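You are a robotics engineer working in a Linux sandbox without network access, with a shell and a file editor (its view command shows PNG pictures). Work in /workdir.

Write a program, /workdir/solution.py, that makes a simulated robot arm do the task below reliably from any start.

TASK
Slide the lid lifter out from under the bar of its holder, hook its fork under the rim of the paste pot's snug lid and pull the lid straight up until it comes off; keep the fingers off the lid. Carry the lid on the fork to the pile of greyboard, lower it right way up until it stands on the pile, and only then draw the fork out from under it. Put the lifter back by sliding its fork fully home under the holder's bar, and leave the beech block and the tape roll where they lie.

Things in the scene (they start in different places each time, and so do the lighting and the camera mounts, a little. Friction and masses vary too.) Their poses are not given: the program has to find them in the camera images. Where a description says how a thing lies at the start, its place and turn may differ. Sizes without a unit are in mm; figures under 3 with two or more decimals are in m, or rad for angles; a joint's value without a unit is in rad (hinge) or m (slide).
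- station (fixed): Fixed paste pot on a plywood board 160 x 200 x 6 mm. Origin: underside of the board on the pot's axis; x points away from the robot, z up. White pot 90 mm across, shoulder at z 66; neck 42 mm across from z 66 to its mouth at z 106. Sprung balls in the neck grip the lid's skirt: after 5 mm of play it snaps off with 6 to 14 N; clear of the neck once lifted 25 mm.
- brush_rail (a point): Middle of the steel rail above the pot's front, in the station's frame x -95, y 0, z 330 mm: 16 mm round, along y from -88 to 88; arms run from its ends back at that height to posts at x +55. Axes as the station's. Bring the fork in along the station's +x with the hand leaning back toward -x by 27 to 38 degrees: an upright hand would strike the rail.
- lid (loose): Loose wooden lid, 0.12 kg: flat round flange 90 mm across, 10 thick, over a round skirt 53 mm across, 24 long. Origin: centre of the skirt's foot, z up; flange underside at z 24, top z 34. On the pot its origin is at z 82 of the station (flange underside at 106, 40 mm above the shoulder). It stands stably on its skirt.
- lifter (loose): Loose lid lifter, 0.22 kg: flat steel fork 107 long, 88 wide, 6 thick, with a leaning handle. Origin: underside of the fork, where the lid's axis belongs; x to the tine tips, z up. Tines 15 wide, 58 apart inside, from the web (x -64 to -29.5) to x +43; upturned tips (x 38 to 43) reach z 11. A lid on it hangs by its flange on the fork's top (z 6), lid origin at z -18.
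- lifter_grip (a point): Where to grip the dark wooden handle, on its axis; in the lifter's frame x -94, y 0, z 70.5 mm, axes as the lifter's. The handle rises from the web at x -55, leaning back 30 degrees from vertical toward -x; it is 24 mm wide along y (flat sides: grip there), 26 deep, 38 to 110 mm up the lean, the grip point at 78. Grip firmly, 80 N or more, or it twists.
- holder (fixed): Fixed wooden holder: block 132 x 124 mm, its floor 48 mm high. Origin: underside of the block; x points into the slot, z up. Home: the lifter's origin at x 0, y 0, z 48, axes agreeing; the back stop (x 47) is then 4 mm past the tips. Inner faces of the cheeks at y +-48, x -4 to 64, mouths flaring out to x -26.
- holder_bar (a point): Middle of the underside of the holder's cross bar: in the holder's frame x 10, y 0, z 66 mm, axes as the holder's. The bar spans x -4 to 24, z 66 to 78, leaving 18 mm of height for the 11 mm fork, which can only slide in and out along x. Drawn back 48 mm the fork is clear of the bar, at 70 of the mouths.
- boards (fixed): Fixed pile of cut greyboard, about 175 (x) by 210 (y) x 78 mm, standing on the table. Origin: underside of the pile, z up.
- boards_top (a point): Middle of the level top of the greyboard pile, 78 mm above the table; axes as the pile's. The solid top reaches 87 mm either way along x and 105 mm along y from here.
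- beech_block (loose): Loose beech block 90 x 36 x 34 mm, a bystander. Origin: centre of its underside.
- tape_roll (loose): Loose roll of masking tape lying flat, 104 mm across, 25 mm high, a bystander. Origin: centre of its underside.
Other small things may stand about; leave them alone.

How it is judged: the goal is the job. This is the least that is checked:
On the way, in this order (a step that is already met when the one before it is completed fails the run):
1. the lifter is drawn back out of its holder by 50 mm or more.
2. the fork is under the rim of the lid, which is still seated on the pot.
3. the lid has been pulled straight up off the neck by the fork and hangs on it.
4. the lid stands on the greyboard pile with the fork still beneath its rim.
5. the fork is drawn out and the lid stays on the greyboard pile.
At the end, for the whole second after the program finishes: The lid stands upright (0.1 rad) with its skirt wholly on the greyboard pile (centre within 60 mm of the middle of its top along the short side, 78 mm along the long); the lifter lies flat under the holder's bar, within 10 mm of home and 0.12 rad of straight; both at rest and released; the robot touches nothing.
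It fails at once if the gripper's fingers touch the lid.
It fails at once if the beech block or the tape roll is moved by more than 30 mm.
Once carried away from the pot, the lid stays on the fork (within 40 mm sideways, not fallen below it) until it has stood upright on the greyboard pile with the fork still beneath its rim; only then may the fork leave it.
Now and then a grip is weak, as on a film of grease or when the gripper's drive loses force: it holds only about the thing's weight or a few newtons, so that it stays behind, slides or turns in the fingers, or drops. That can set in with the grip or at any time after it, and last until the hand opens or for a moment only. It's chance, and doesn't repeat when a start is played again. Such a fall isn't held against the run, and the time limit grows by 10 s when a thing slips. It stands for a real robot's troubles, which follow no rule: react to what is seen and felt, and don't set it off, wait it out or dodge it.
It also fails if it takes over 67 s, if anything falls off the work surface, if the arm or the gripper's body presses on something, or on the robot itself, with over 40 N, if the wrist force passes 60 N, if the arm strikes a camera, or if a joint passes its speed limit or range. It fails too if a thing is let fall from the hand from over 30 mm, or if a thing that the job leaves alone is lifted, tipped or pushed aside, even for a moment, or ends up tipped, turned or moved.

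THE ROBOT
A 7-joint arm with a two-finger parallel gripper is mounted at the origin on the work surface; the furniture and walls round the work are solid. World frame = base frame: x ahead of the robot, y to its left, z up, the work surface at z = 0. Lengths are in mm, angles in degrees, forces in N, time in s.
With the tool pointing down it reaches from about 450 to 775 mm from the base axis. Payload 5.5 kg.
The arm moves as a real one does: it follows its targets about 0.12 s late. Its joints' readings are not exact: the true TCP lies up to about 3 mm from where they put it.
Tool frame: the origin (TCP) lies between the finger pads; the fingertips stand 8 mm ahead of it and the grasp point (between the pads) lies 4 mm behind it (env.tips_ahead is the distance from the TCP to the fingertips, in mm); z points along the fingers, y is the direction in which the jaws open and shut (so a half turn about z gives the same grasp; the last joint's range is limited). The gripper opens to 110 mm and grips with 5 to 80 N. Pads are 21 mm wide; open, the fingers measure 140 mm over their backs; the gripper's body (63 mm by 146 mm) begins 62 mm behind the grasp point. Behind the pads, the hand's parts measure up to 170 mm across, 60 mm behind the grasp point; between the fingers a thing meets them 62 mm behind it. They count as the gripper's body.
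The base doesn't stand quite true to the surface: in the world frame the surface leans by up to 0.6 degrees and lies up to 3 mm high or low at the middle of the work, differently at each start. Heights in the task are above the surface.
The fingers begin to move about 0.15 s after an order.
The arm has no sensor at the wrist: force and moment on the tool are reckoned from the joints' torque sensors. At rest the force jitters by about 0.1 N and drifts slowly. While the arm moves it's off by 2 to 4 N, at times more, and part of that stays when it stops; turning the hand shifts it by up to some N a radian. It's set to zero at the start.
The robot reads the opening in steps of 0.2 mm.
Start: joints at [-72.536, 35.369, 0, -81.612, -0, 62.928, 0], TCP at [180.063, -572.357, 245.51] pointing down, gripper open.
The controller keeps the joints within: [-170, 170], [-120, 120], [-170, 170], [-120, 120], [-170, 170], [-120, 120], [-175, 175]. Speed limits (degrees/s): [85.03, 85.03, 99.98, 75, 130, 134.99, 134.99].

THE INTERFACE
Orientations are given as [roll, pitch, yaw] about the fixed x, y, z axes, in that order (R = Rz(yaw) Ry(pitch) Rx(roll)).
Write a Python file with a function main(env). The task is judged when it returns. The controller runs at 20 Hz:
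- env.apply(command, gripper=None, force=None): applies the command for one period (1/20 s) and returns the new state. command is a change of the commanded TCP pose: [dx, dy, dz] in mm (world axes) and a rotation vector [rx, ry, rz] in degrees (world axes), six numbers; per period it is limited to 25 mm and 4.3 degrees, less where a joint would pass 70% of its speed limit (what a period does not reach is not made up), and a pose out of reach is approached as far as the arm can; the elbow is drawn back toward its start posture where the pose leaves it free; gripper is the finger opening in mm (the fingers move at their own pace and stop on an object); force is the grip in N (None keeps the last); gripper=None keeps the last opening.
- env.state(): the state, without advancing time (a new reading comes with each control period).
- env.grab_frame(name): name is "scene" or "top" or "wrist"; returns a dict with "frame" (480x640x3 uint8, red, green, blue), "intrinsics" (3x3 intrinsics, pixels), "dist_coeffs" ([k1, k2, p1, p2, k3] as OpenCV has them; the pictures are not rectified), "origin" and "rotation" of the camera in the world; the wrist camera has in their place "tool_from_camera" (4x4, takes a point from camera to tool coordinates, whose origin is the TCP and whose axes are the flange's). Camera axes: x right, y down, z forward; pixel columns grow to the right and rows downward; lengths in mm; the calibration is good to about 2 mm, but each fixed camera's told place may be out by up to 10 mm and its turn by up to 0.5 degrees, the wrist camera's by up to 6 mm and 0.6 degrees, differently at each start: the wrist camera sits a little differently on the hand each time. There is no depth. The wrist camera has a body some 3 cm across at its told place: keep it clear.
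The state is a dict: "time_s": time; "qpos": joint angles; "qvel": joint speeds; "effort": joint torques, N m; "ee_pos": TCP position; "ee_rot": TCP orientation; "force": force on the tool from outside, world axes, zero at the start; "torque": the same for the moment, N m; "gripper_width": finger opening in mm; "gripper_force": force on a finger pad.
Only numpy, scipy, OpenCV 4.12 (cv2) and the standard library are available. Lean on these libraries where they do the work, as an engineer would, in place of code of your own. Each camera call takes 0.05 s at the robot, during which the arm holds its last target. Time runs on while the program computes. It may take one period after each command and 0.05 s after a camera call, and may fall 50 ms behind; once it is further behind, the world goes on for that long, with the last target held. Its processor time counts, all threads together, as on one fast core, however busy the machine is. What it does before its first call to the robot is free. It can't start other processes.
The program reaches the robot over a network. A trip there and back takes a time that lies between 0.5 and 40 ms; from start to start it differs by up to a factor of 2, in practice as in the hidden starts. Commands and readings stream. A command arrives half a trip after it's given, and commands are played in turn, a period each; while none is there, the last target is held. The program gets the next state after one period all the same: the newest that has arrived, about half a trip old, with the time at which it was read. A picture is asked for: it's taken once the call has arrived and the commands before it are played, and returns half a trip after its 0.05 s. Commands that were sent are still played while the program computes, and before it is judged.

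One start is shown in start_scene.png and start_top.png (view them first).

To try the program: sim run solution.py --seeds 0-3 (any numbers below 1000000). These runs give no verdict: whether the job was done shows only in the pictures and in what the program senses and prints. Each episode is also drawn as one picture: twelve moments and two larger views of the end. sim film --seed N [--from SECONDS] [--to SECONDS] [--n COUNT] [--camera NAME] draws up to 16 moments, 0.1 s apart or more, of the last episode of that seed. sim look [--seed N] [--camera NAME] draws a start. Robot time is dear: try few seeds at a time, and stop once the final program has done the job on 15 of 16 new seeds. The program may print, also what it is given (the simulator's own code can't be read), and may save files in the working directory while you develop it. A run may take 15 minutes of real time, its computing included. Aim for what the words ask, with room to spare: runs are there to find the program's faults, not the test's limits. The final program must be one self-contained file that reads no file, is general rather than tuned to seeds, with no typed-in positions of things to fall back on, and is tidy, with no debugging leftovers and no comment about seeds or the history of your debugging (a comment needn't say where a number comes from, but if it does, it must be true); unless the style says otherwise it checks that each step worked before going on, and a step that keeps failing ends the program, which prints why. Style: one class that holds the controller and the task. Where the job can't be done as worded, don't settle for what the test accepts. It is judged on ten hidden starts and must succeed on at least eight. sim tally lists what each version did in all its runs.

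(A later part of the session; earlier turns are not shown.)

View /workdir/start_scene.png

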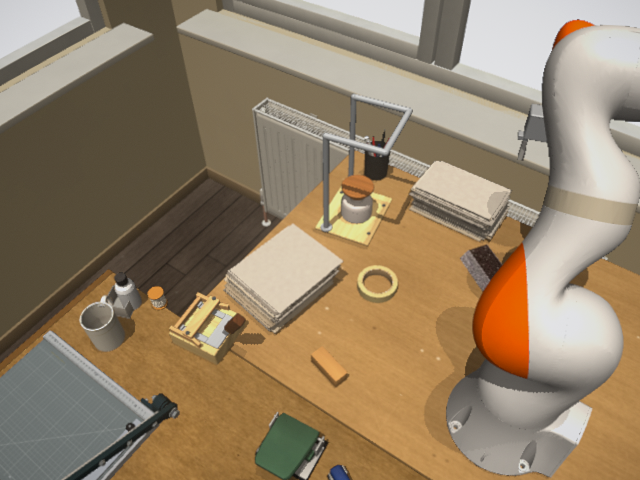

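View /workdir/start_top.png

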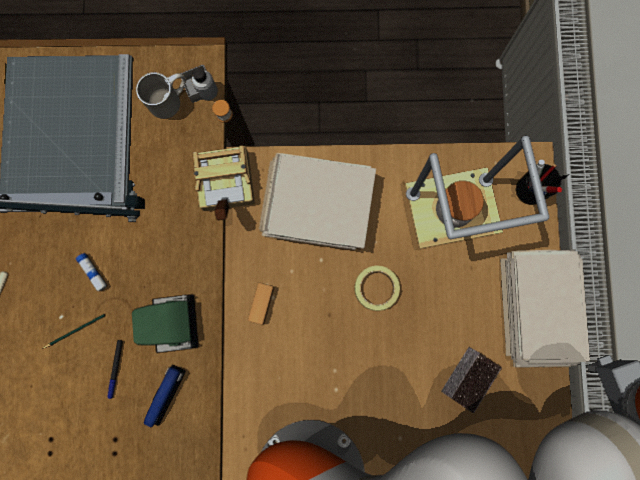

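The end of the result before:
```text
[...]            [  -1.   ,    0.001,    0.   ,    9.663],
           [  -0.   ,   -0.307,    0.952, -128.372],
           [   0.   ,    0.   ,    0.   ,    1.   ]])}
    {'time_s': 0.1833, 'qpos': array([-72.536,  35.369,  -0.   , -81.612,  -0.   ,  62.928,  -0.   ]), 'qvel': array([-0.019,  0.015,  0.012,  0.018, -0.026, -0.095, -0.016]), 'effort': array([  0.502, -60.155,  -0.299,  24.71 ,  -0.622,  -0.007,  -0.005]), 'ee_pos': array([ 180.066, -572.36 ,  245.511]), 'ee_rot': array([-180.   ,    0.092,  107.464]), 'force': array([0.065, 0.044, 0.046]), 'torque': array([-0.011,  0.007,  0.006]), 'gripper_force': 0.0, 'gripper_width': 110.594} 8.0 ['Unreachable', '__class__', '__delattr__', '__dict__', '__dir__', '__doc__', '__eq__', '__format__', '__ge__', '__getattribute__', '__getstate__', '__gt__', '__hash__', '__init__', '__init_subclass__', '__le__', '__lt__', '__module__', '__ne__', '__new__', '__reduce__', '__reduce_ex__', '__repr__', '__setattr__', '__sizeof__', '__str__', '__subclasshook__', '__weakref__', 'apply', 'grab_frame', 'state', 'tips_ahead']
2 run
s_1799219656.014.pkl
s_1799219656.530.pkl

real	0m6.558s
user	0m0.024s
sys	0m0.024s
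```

```bash
cd /workdir; cat > util.py <<'E'
import pickle,glob,numpy as np,cv2
from scipy.spatial.transform import Rotation as Rot
np.set_printoptions(precision=2,suppress=True,linewidth=160)
def R(e): return Rot.from_euler('xyz',e,degrees=True).as_matrix()
def back(f,uv,z):
    n=cv2.undistortPoints(np.array(uv,float).reshape(-1,1,2),f['intrinsics'],f['dist_coeffs']).reshape(-1,2)
    d=np.c_[n,np.ones(len(n))]@R(f['rotation']).T
    o=f['origin'];return o+d*((z-o[2])/d[:,2])[:,None]
def proj(f,P):
    P=(np.array(P,float).reshape(-1,3)-f['origin'])@R(f['rotation'])
    return cv2.projectPoints(P,np.zeros(3),np.zeros(3),f['intrinsics'],f['dist_coeffs'])[0].reshape(-1,2)
def ortho(f,z,x0=400,x1=850,y0=-500,y1=450,s=1.):
    X,Y=np.meshgrid(np.arange(x1,x0,-s),np.arange(y1,y0,-s),indexing='ij')
    uv=proj(f,np.c_[X.ravel(),Y.ravel(),np.full(X.size,z)]).reshape(*X.shape,2).astype('f4')
    return cv2.remap(f['frame'],uv,None,cv2.INTER_CUBIC)
E
python3 -c "
from util import *
D=[pickle.load(open(f,'rb')) for f in sorted(glob.glob('data/s_*'))]
print(back(D[0]['top'],[453,187],116),back(D[1]['top'],[323,178],116))
print(back(D[0]['top'],[337,225],140),back(D[1]['top'],[429,211],140))
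im=[np.hstack([ortho(d['top'],78),ortho(d['scene'],78)]) for d in D]
cv2.imwrite('m.png',np.vstack(im)[...,::-1])
a=np.hstack([d['scene']['frame'] for d in D]);cv2.imwrite('m2.png',cv2.resize(a,None,fx=1.5,fy=1.5)[...,::-1])
"
```

View /workdir/m.png

View /workdir/m2.png

```text
[[ 634.73 -296.97  116.  ]] [[613.65 -26.64 116.  ]]
[[547.14 -43.09 140.  ]] [[ 533.83 -249.63  140.  ]]
```

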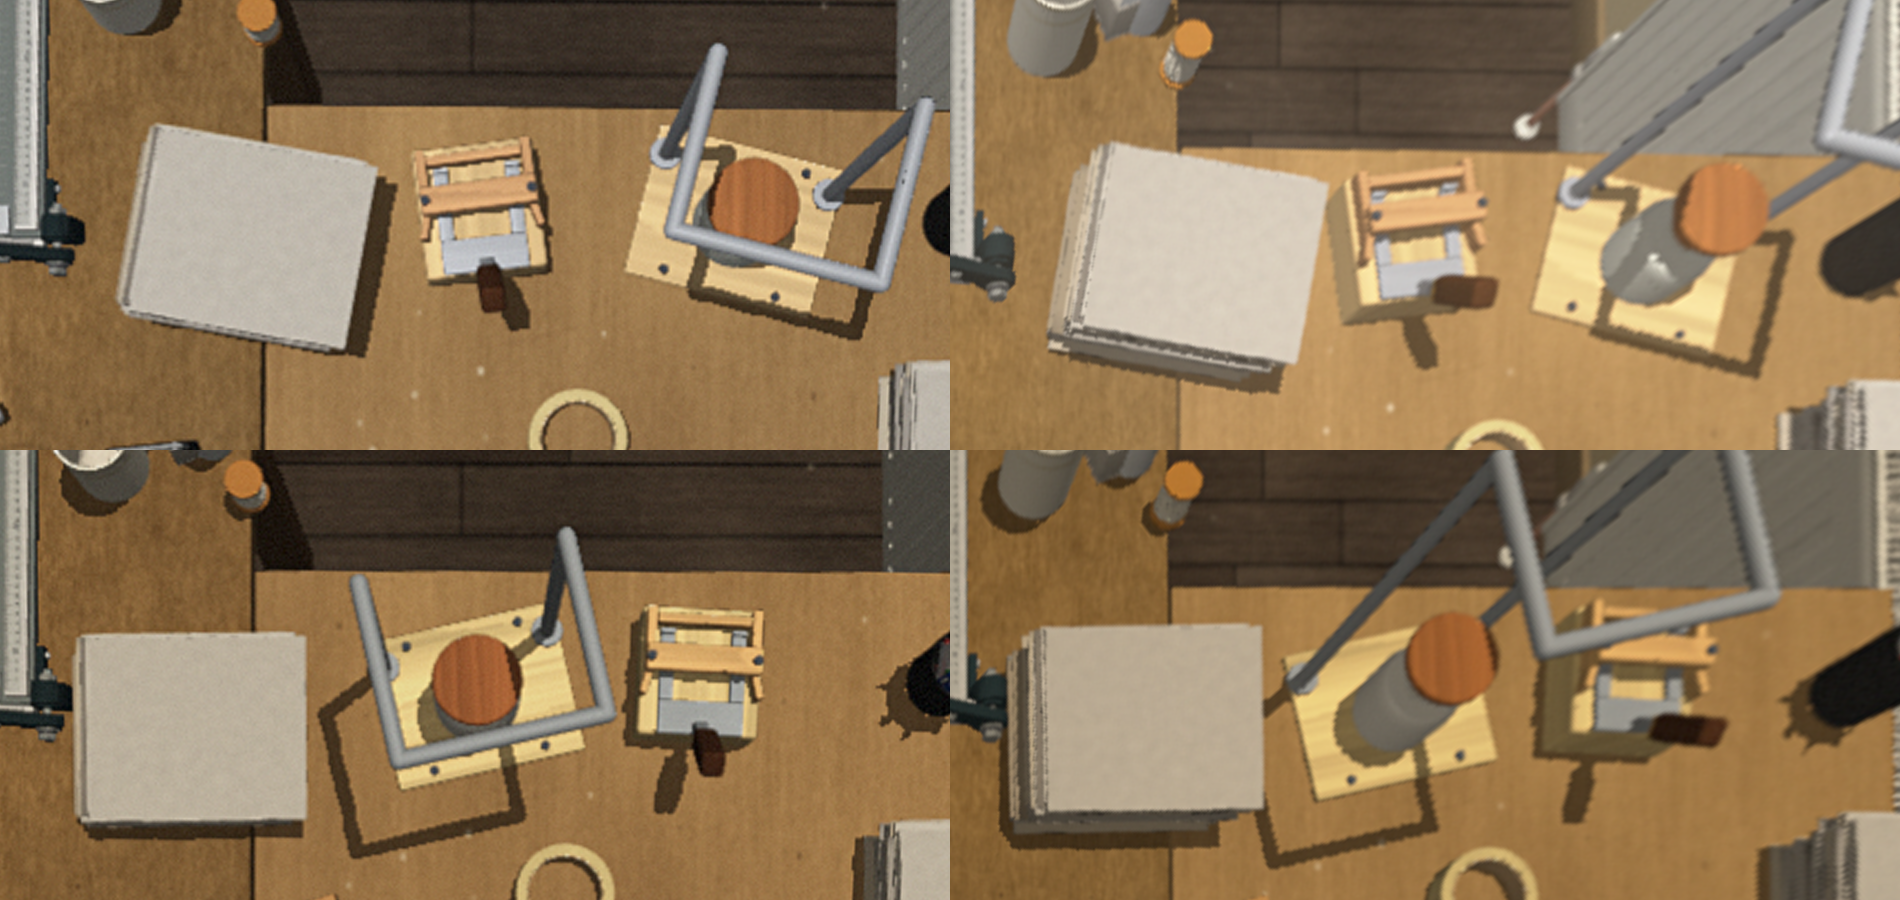

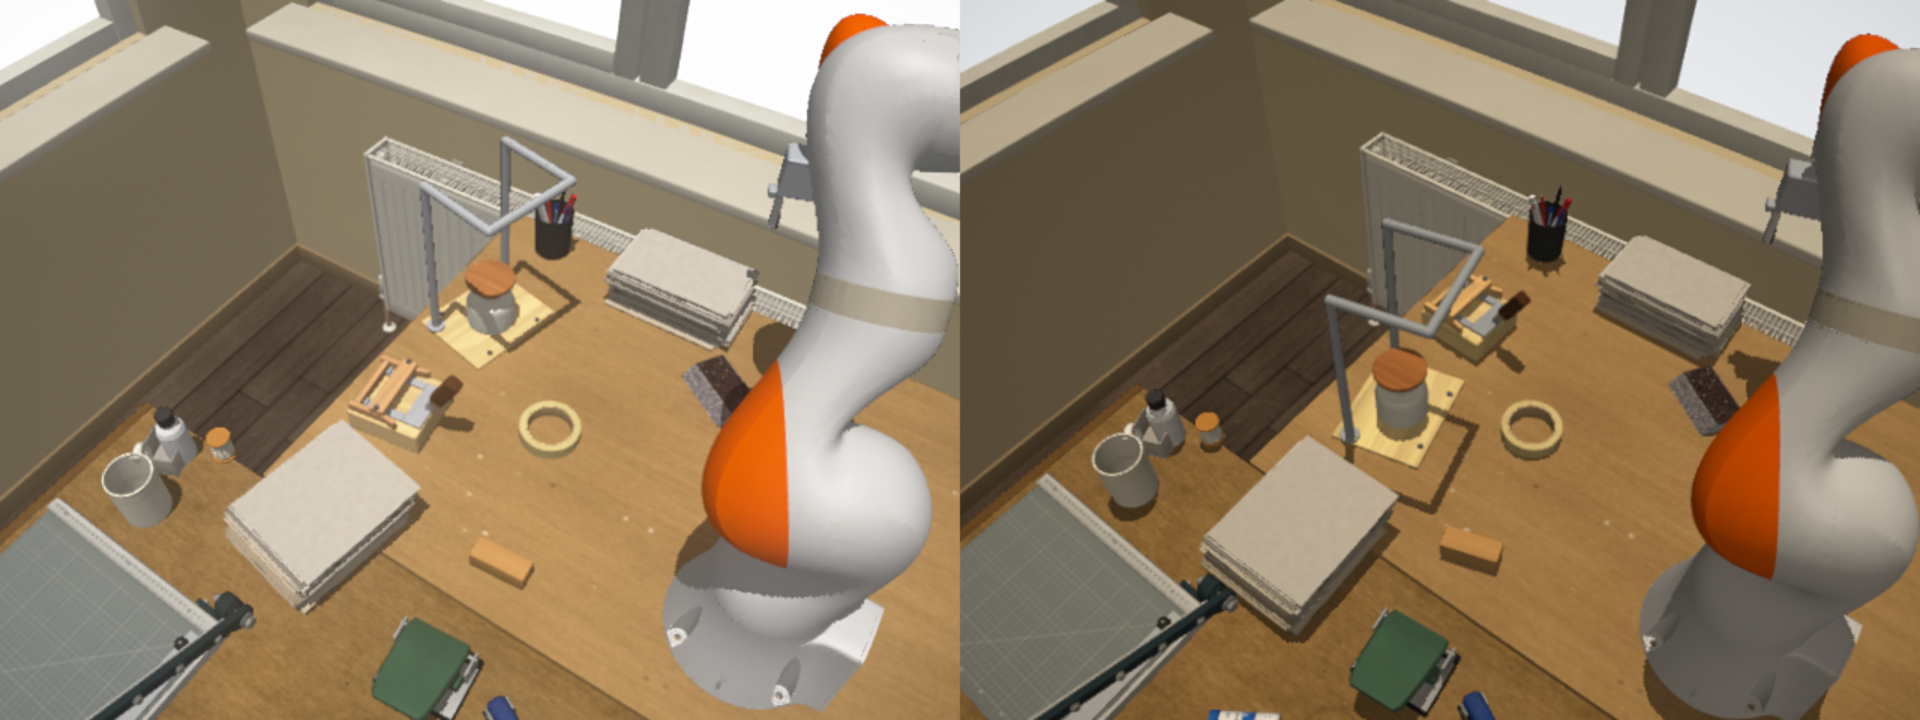

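```bash
cd /workdir; cat > probe1.py <<'E'
import pickle,os,numpy as np,time
from scipy.spatial.transform import Rotation as Rot
def R(e): return Rot.from_euler('xyz',e,degrees=True)
def ori(yaw,lean): return Rot.from_euler('z',yaw,degrees=True)*Rot.from_euler('y',-lean,degrees=True)*R([180,0,180])
def main(env):
    np.set_printoptions(precision=2,suppress=True,linewidth=150)
    s=env.state();P=[np.array(s['ee_pos']),R(s['ee_rot'])];log=[];fr=[]
    def go(p,r,T,shot=True):
        n=int(T*20);dp=np.array(p)-P[0];dr=(r*P[1].inv()).as_rotvec(degrees=True)
        u=np.linspace(0,1,n+1);u=np.diff(u*u*(3-2*u))
        for a in u: log.append(env.apply(np.r_[dp*a,dr*a]))
        for _ in range(8): log.append(env.apply(np.zeros(6)))
        s=log[-1];P[0]=np.array(s['ee_pos']);P[1]=R(s['ee_rot'])
        print(p,s['ee_pos'],(P[1]*r.inv()).as_rotvec(degrees=True),s['qpos'],s['force'])
        if shot: fr.append((s,{n:env.grab_frame(n) for n in('wrist','scene')}))
    go([400,-350,400],ori(-30,0),2.2,False)
    go([430,-250,330],ori(-13,10),1.2)
    go([530,-40,260],ori(8,10),1.5)
    go([560,-40,200],ori(8,10),1)
    go([560,-40,200],ori(8,30),1)
    go([480,-40,200],ori(8,30),1.5)
    pickle.dump((log,fr),open('data/p1.pkl','wb'))
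E
sim run probe1.py --seeds 0; python3 -c "
from util import *
log,fr=pickle.load(open('data/p1.pkl','rb'))
cv2.imwrite('m.png',np.vstack([np.hstack([f[1]['wrist']['frame'] for f in fr[:3]]),np.hstack([fr[3][1]['wrist']['frame'],fr[3][1]['scene']['frame'],fr[4][1]['scene']['frame']])])[...,::-1])"
```

View /workdir/m.png

```text
seed 0: ran (12.77 s)
  peaks (forces smoothed over 0.04 s; joint_speed as a share of its limit): {'wrist_N': 1.27, 'joint_speed': 0.34}
  printed:
    [400, -350, 400] [ 400.   -350.    399.99] [0. 0. 0.] [-48.17  19.62   9.39 -82.19  -3.21  78.45  -8.68] [-6.87 -0.53 -1.59]
    [430, -250, 330] [ 429.99 -250.    330.  ] [ 0.  0. -0.] [ -40.69   12.45   10.12 -102.71    1.09   55.51  -18.53] [-8.09 -2.06 -1.07]
    [530, -40, 260] [530.   -39.99 260.01] [ 0. -0.  0.] [ -15.75   21.51   12.73 -102.36   -3.45   46.86  -10.13] [-8.31 -4.66 -2.21]
    [560, -40, 200] [560.   -39.99 200.  ] [ 0.  0. -0.] [ -11.13   29.6     7.76 -100.12   -2.5    40.76  -10.94] [-7.26 -4.24 -1.94]
    [560, -40, 200] [560.   -40.02 199.99] [-0.  0. -0.] [ -21.83   24.66   16.58 -116.      6.61   11.4   -22.61] [-8.29 -4.94 -2.93]
    [480, -40, 200] [523.44 -46.98 209.57] [0.22 1.76 0.27] [ -26.96   20.53   20.   -119.93    8.19   13.89  -25.43] [-7.66 -3.68 -4.07]
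seed 0 drawn, picture: /workdir/pics/film_3_0.png
1 run
```

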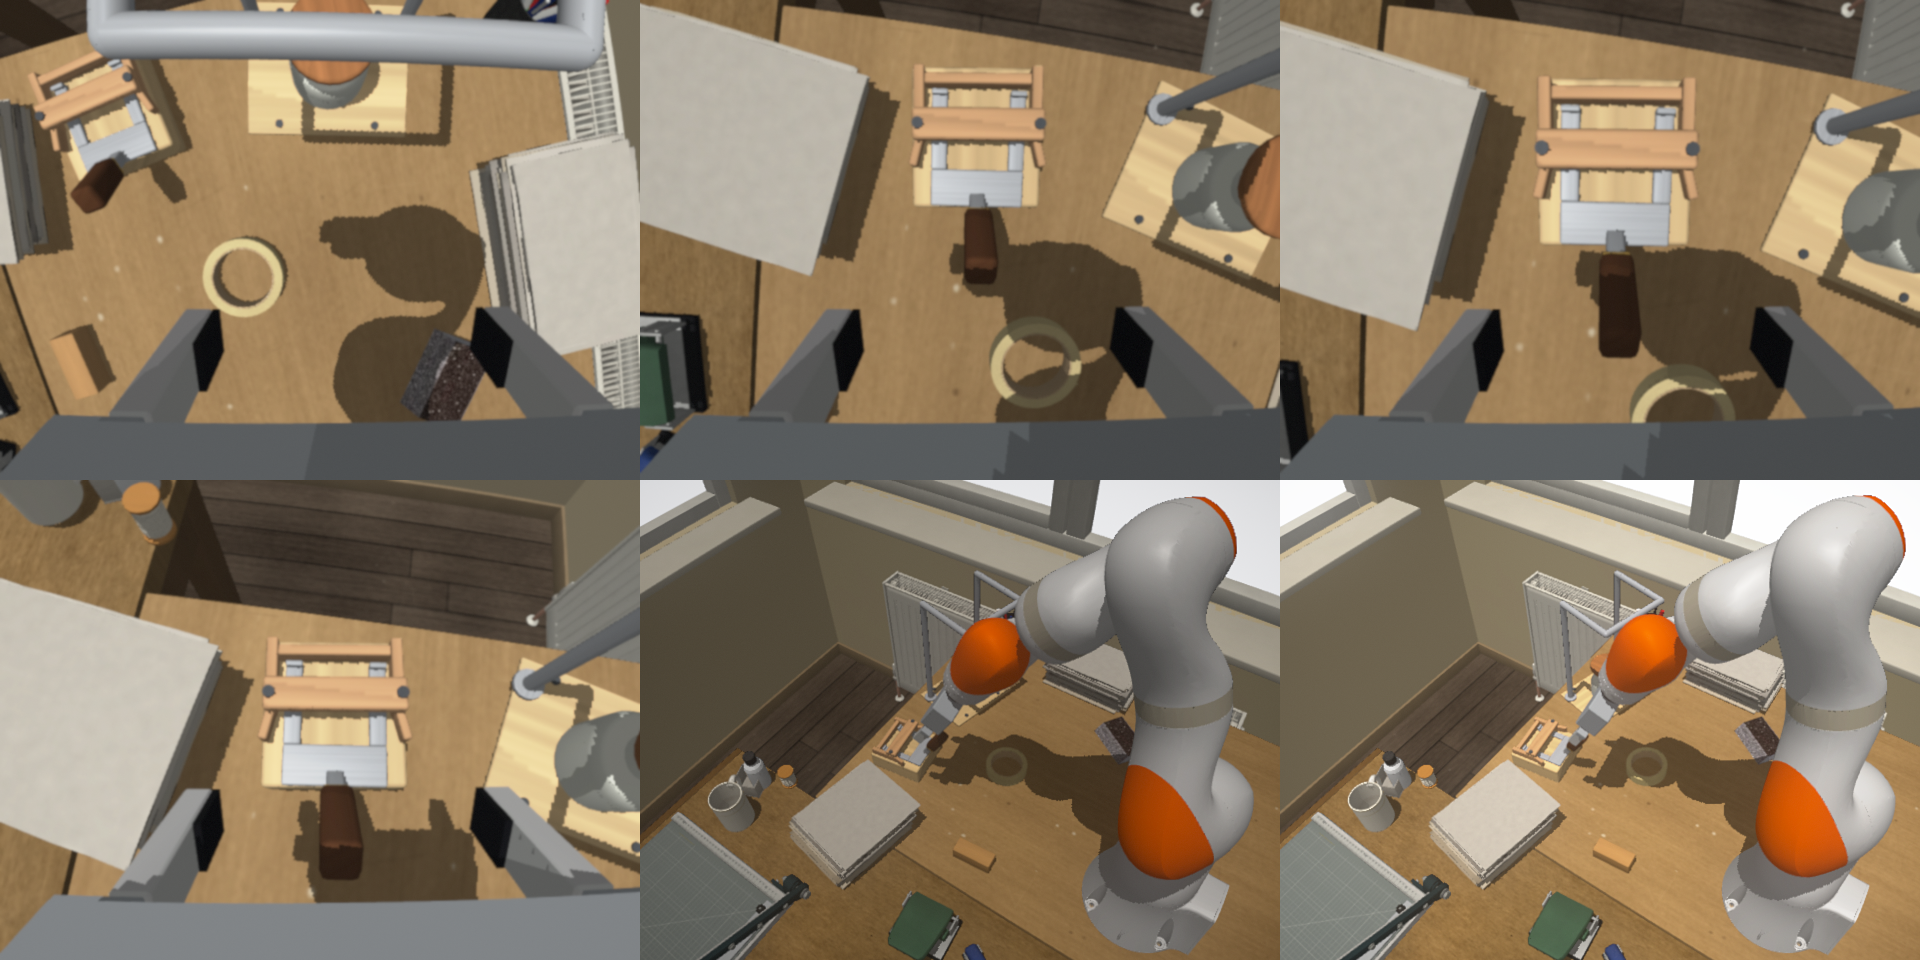

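```bash
cd /workdir; cat > kin.py <<'E'
from util import *
def rz(a):c,s=np.cos(a),np.sin(a);return np.array([[c,-s,0],[s,c,0],[0,0,1]])
def ry(a):c,s=np.cos(a),np.sin(a);return np.array([[c,0,s],[0,1,0],[-s,0,c]])
def fk(q,d=(360,420,400,275.5)):
    q=np.radians(q);Rm=rz(q[0])@ry(q[1]);p=np.array([0,0,d[0]])+Rm[:,2]*d[1]
    Rm=Rm@rz(q[2])@ry(-q[3]);p=p+Rm[:,2]*d[2]
    Rm=Rm@rz(q[4])@ry(q[5])@rz(q[6]);return p+Rm[:,2]*d[3],Rm
if __name__=='__main__':
    from scipy.optimize import least_squares
    log,fr=pickle.load(open('data/p1.pkl','rb'))
    r=least_squares(lambda d:np.concatenate([fk(s['qpos'],d)[0]-s['ee_pos'] for s in log]),[360,420,400,275])
    print(r.x,abs(r.fun).max(), fk(log[-1]['qpos'])[1].T@R(log[-1]['ee_rot']))
    for s in log[::4]:print(round(s['time_s'],2),s['ee_pos'],s['force'],s['torque'],s['qpos'])
E
python3 kin.py
```

View /workdir/pics/film_3_0.png

```text
[360.  420.  400.  275.5] 6.252776074688882e-13 [[ 1. -0. -0.]
 [ 0.  1.  0.]
 [ 0. -0.  1.]]
0.04 [ 180.08 -572.35  245.51] [ 0.2  -0.21  0.01] [-0.   -0.    0.01] [-72.54  35.37   0.   -81.61   0.    62.93   0.  ]
0.24 [ 182.57 -569.74  247.27] [-2.2  -1.15 -1.46] [-0.13  0.27  0.03] [-72.32  35.05   0.14 -81.86  -0.09  63.    -0.13]
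0.44 [ 193.54 -558.69  254.97] [-1.88 -1.07 -1.72] [-0.12  0.16  0.01] [-71.38  33.72   0.72 -82.85  -0.45  63.36  -0.65]
0.64 [ 212.19 -539.96  268.06] [-1.56 -0.43 -0.13] [-0.06  0.21  0.  ] [-69.73  31.57   1.72 -84.28  -1.    64.09  -1.49]
0.84 [ 236.53 -515.47  285.11] [-2.43 -0.66 -0.76] [-0.07  0.38 -0.01] [-67.5   28.98   3.05 -85.71  -1.62  65.29  -2.51]
1.04 [ 264.56 -487.27  304.81] [-3.81  0.3  -0.45] [ 0.06  0.6  -0.08] [-64.81  26.34   4.6  -86.72  -2.21  66.97  -3.6 ]
1.24 [ 294.24 -457.24  325.61] [-4.19 -0.05 -0.59] [-0.02  0.66 -0.06] [-61.83  23.97   6.25 -87.07  -2.71  69.06  -4.66]
1.44 [ 323.65 -427.51  346.27] [-3.25 -0.14 -0.16] [-0.01  0.55 -0.05] [-58.71  22.1    7.84 -86.68  -3.1   71.4   -5.64]
1.64 [ 350.79 -400.03  365.34] [-2.9  -0.44 -0.39] [-0.07  0.51 -0.07] [-55.65  20.83   9.21 -85.66  -3.4   73.76  -6.53]
1.84 [ 373.68 -376.8   381.44] [-5.82 -0.2  -0.74] [-0.04  0.97 -0.15] [-52.88  20.11  10.21 -84.31  -3.6   75.88  -7.29]
2.04 [ 390.36 -359.85  393.18] [-5.24  0.4  -1.57] [ 0.11  0.87 -0.19] [-50.65  19.79  10.69 -83.04  -3.69  77.5   -7.9 ]
2.24 [ 398.85 -351.21  399.16] [-6.43  0.12 -0.65] [ 0.01  1.11 -0.21] [-49.22  19.68  10.56 -82.3   -3.61  78.34  -8.31]
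2.44 [ 399.97 -350.03  399.97] [-7.07 -0.47 -1.49] [-0.04  1.14 -0.2 ] [-48.56  19.64   9.91 -82.2   -3.38  78.45  -8.54]
2.64 [ 400. -350.  400.] [-6.8  -0.59 -1.58] [-0.06  1.1  -0.2 ] [-48.05  19.61   9.22 -82.19  -3.15  78.44  -8.72]
2.84 [ 401.15 -346.3   397.33] [-6.34 -2.44 -0.29] [-0.28  1.1  -0.16] [-47.47  19.22   8.8  -83.09  -2.84  77.54  -9.2 ]
3.04 [ 405.68 -331.43  386.93] [-5.14 -0.36  0.02] [ 0.02  0.89 -0.19] [-46.57  17.84   9.04 -86.5   -2.26  74.09 -10.58]
3.24 [ 412.45 -309.01  371.26] [-6.36 -1.85  0.04] [-0.27  1.17 -0.22] [-45.4   16.     9.73 -91.35  -1.49  68.95 -12.62]
3.44 [ 419.77 -284.54  354.15] [-7.77 -1.68 -0.92] [-0.23  1.5  -0.34] [-44.07  14.31  10.53 -96.29  -0.62  63.39 -14.87]
3.64 [ 425.97 -263.58  339.51] [-6.73 -2.45 -2.84] [-0.29  1.37 -0.31] [ -42.77   13.14   11.13 -100.25    0.17   58.63  -16.87]
3.84 [ 429.42 -251.72  331.24] [-7.55 -2.35 -1.82] [-0.35  1.53 -0.36] [ -41.75   12.57   11.17 -102.4     0.71   55.93  -18.09]
4.04 [ 429.97 -250.03  330.04] [-7.88 -2.   -1.05] [-0.25  1.62 -0.4 ] [ -41.11   12.47   10.6  -102.7     0.96   55.52  -18.41]
4.38 [ 430.   -249.99  330.  ] [-7.82 -2.12 -1.  ] [-0.24  1.6  -0.4 ] [ -40.39   12.44    9.77 -102.71    1.19   55.51  -18.61]
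4.58 [ 432.48 -244.88  328.3 ] [-7.92 -3.38 -1.51] [-0.33  1.56 -0.38] [ -39.61   12.48    9.65 -102.93    1.19   55.23  -18.48]
4.78 [ 442.56 -223.85  321.25] [-8.02 -4.31 -1.31] [-0.52  1.55 -0.39] [ -37.35   12.78   10.21 -103.7     0.85   54.15  -17.63]
4.97 [ 458.7  -190.24  310.05] [-8.78 -3.77 -2.47] [-0.44  1.75 -0.45] [ -33.93   13.61   11.4  -104.53    0.1    52.5   -16.1 ]
5.17 [ 477.92 -149.95  296.6 ] [-9.36 -3.86 -0.46] [-0.59  1.83 -0.47] [ -29.73   15.11   12.75 -104.9    -1.01   50.67  -14.13]
5.38 [ 497.43 -108.93  282.95] [-8.2  -3.   -0.85] [-0.52  1.67 -0.44] [ -25.27   17.17   13.83 -104.56   -2.29   49.03  -12.14]
5.58 [514.38 -73.13 271.04] [-7.86 -3.39 -1.91] [-0.59  1.66 -0.43] [ -21.14   19.35   14.37 -103.67   -3.42   47.82  -10.57]
5.78 [525.95 -48.57 262.89] [-8.71 -2.92 -2.17] [-0.53  1.85 -0.48] [ -18.07   21.     14.33 -102.75   -4.06   47.12   -9.73]
5.97 [529.79 -40.36 260.12] [-8.07 -5.   -1.46] [-0.87  1.67 -0.48] [ -16.59   21.55   13.72 -102.39   -3.96   46.9    -9.72]
6.17 [530. -40. 260.] [-8.25 -4.56 -2.05] [-0.72  1.71 -0.46] [ -15.9    21.52   12.92 -102.37   -3.55   46.87  -10.05]
6.51 [530.3  -40.   259.49] [-8.88 -4.62 -1.15] [-0.73  1.76 -0.47] [ -15.24   21.54   12.1  -102.35   -3.14   46.79  -10.38]
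6.71 [534.22 -40.02 251.75] [-8.38 -2.98 -1.25] [-0.46  1.65 -0.41] [ -14.51   22.56   11.33 -102.14   -3.04   45.94  -10.47]
6.91 [541.87 -40.01 236.43] [-9.18 -3.54  0.11] [-0.63  1.78 -0.48] [ -13.62   24.63   10.45 -101.66   -3.13   44.32  -10.42]
7.11 [550.54 -40.01 218.99] [-9.35 -3.42 -1.17] [-0.59  1.85 -0.49] [ -12.74   27.02    9.6  -100.99   -3.22   42.58  -10.36]
7.31 [557.38 -39.99 205.23] [-7.7  -5.27 -2.55] [-0.84  1.66 -0.47] [ -12.02   28.92    8.86 -100.38   -3.18   41.26  -10.41]
7.51 [559.82 -39.99 200.22] [-7.62 -4.54 -1.99] [-0.76  1.59 -0.44] [ -11.55   29.6     8.31 -100.14   -2.92   40.8   -10.61]
7.71 [560.   -39.99 200.  ] [-7.42 -4.42 -1.75] [-0.69  1.54 -0.41] [ -11.21   29.61    7.86 -100.12   -2.59   40.76  -10.88]
8.05 [560.05 -40.01 199.99] [-6.5  -3.82 -1.7 ] [-0.64  1.47 -0.38] [ -10.93   29.51    7.46 -100.28   -2.2    40.49  -11.2 ]
8.25 [560.14 -39.92 199.96] [-8.63 -4.95 -0.66] [-0.82  1.86 -0.54] [ -11.47   28.49    7.64 -102.46   -1.23   36.79  -12.26]
8.45 [560.14 -39.84 199.88] [-8.34 -3.81 -1.16] [-0.67  1.92 -0.53] [ -13.22   26.76    8.78 -106.67    0.72   29.46  -14.56]
8.65 [560.1  -39.8  199.85] [-8.35 -4.47 -2.41] [-0.7   2.07 -0.57] [ -16.29   25.33   11.32 -111.26    3.38   20.95  -17.95]
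8.85 [559.97 -39.92 199.85] [-7.96 -3.59 -3.07] [-0.55  2.11 -0.53] [ -20.05   24.74   14.84 -114.72    5.7    14.07  -21.21]
9.05 [559.95 -40.06 199.95] [-8.51 -4.97 -3.51] [-0.73  2.29 -0.69] [ -21.74   24.66   16.49 -115.93    6.55   11.56  -22.51]
9.25 [559.99 -40.01 199.99] [-8.45 -4.85 -2.87] [-0.75  2.26 -0.67] [ -21.83   24.66   16.58 -116.      6.61   11.4   -22.6 ]
9.58 [559.69 -40.01 200.01] [-8.25 -4.94 -2.83] [-0.76  2.27 -0.68] [ -21.87   24.63   16.61 -116.05    6.64   11.37  -22.63]
9.78 [554.76 -40.   200.  ] [-7.16 -5.81 -3.52] [-0.87  2.15 -0.72] [ -22.35   24.18   17.   -116.84    6.83   11.07  -22.91]
9.98 [544.06 -40.   200.01] [-6.96 -5.66 -3.15] [-0.88  2.07 -0.71] [ -23.48   23.21   17.93 -118.54    7.24   10.44  -23.51]
10.18 [534.41 -40.73 200.95] [-6.39 -3.61 -3.7 ] [-0.54  1.96 -0.49] [ -24.7    22.26   18.86 -119.86    7.58   10.4   -24.08]
10.38 [530.81 -42.61 203.52] [-7.33 -4.04 -3.48] [-0.62  2.11 -0.56] [ -25.44   21.72   19.26 -119.93    7.7    11.45  -24.44]
10.58 [527.58 -44.48 206.04] [-7.2  -3.44 -3.63] [-0.52  2.1  -0.51] [ -26.13   21.21   19.62 -119.93    7.83   12.52  -24.79]
10.78 [524.96 -46.   208.09] [-7.46 -3.72 -2.7 ] [-0.56  2.06 -0.52] [ -26.68   20.81   19.9  -119.93    7.96   13.38  -25.09]
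10.98 [523.55 -46.83 209.25] [-7.12 -3.43 -3.63] [-0.54  2.09 -0.5 ] [ -26.98   20.58   20.05 -119.93    8.03   13.84  -25.27]
11.18 [523.46 -46.98 209.57] [-7.43 -3.63 -4.09] [-0.55  2.17 -0.52] [ -26.97   20.53   20.01 -119.93    8.18   13.89  -25.42]
```

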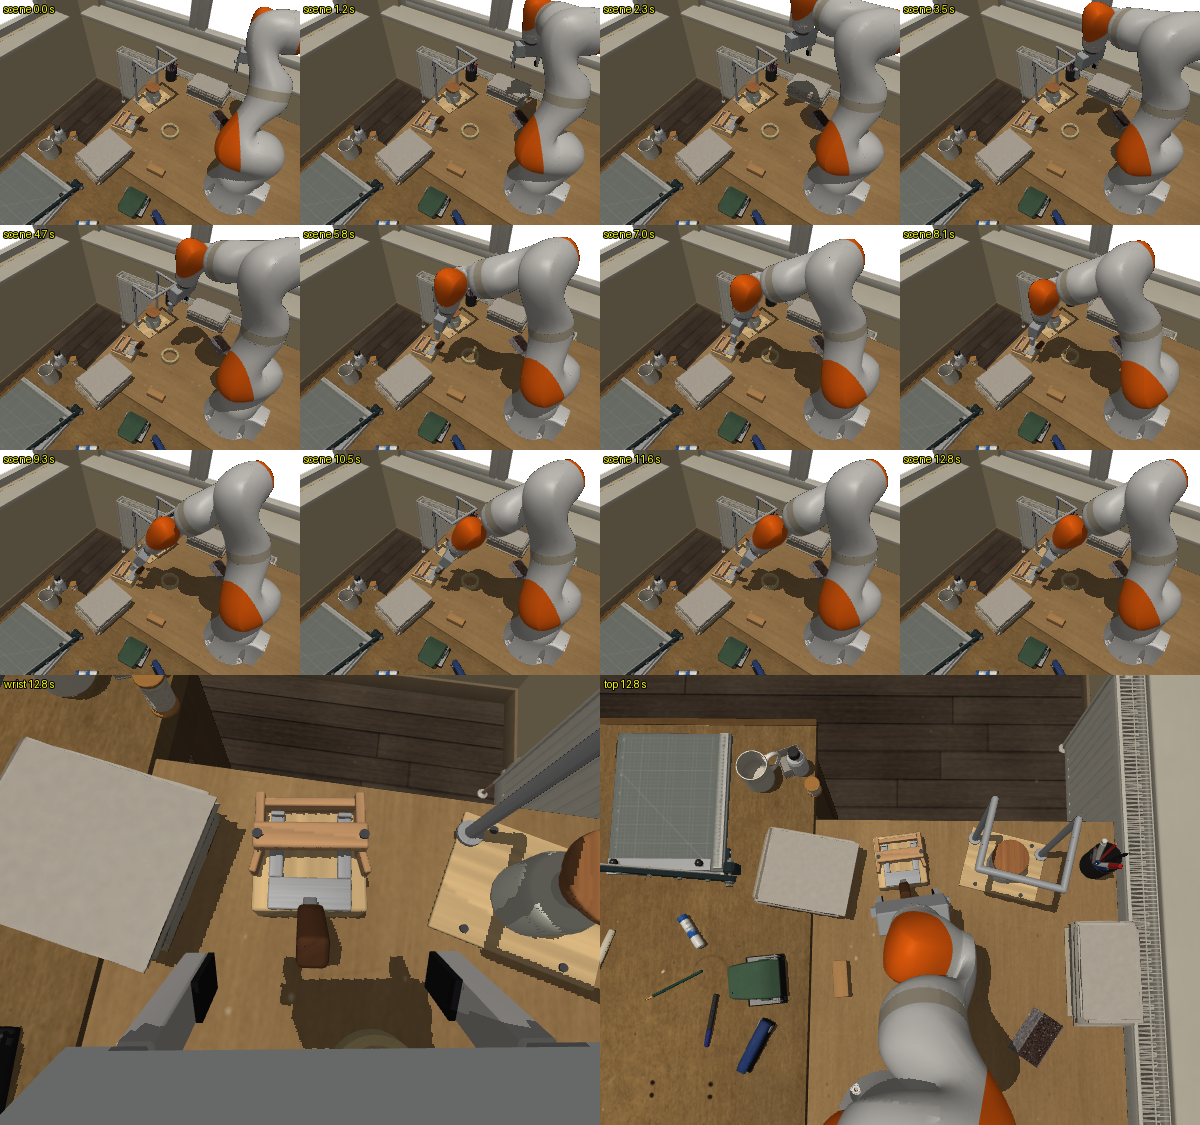

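```bash
cd /workdir; sed -i '/print/d;/for n in(.top.,.scene.,.wrist.):$/d' probe0.py; cat probe0.py; sim run probe0.py --seeds 2-15 | tail -3; python3 -c "
from util import *
D=[pickle.load(open(f,'rb')) for f in sorted(glob.glob('data/s_*'))]
im=[ortho(d['top'],78,450,800,-650,450,1.75) for d in D]
cv2.imwrite('m.png',np.vstack([np.hstack(im[i:i+3]) for i in range(0,15,3)])[...,::-1])
log,fr=pickle.load(open('data/p1.pkl','rb'))
a=fr[3][1]['wrist']['frame'][130:420,220:450];b=fr[2][1]['wrist']['frame'][70:360,220:450];c=fr[0][1]['wrist']['frame'][0:290,10:240]
cv2.imwrite('m2.png',cv2.resize(np.hstack([a,b,c]),None,fx=2.8,fy=2.8,interpolation=cv2.INTER_CUBIC)[...,::-1])
"
```

View /workdir/m.png

View /workdir/m2.png

```text
import pickle,os,numpy as np
def main(env):
    d={n:env.grab_frame(n) for n in('top','scene','wrist')}
    d['state']=env.state()
    k=len(os.listdir('data'))
    import time
    pickle.dump(d,open(f'data/s_{time.time():.3f}.pkl','wb'))
seed 15: ran (1.48 s)
  peaks (forces smoothed over 0.04 s; joint_speed as a share of its limit): {'wrist_N': 0.04, 'joint_speed': 0.0}
14 run
```

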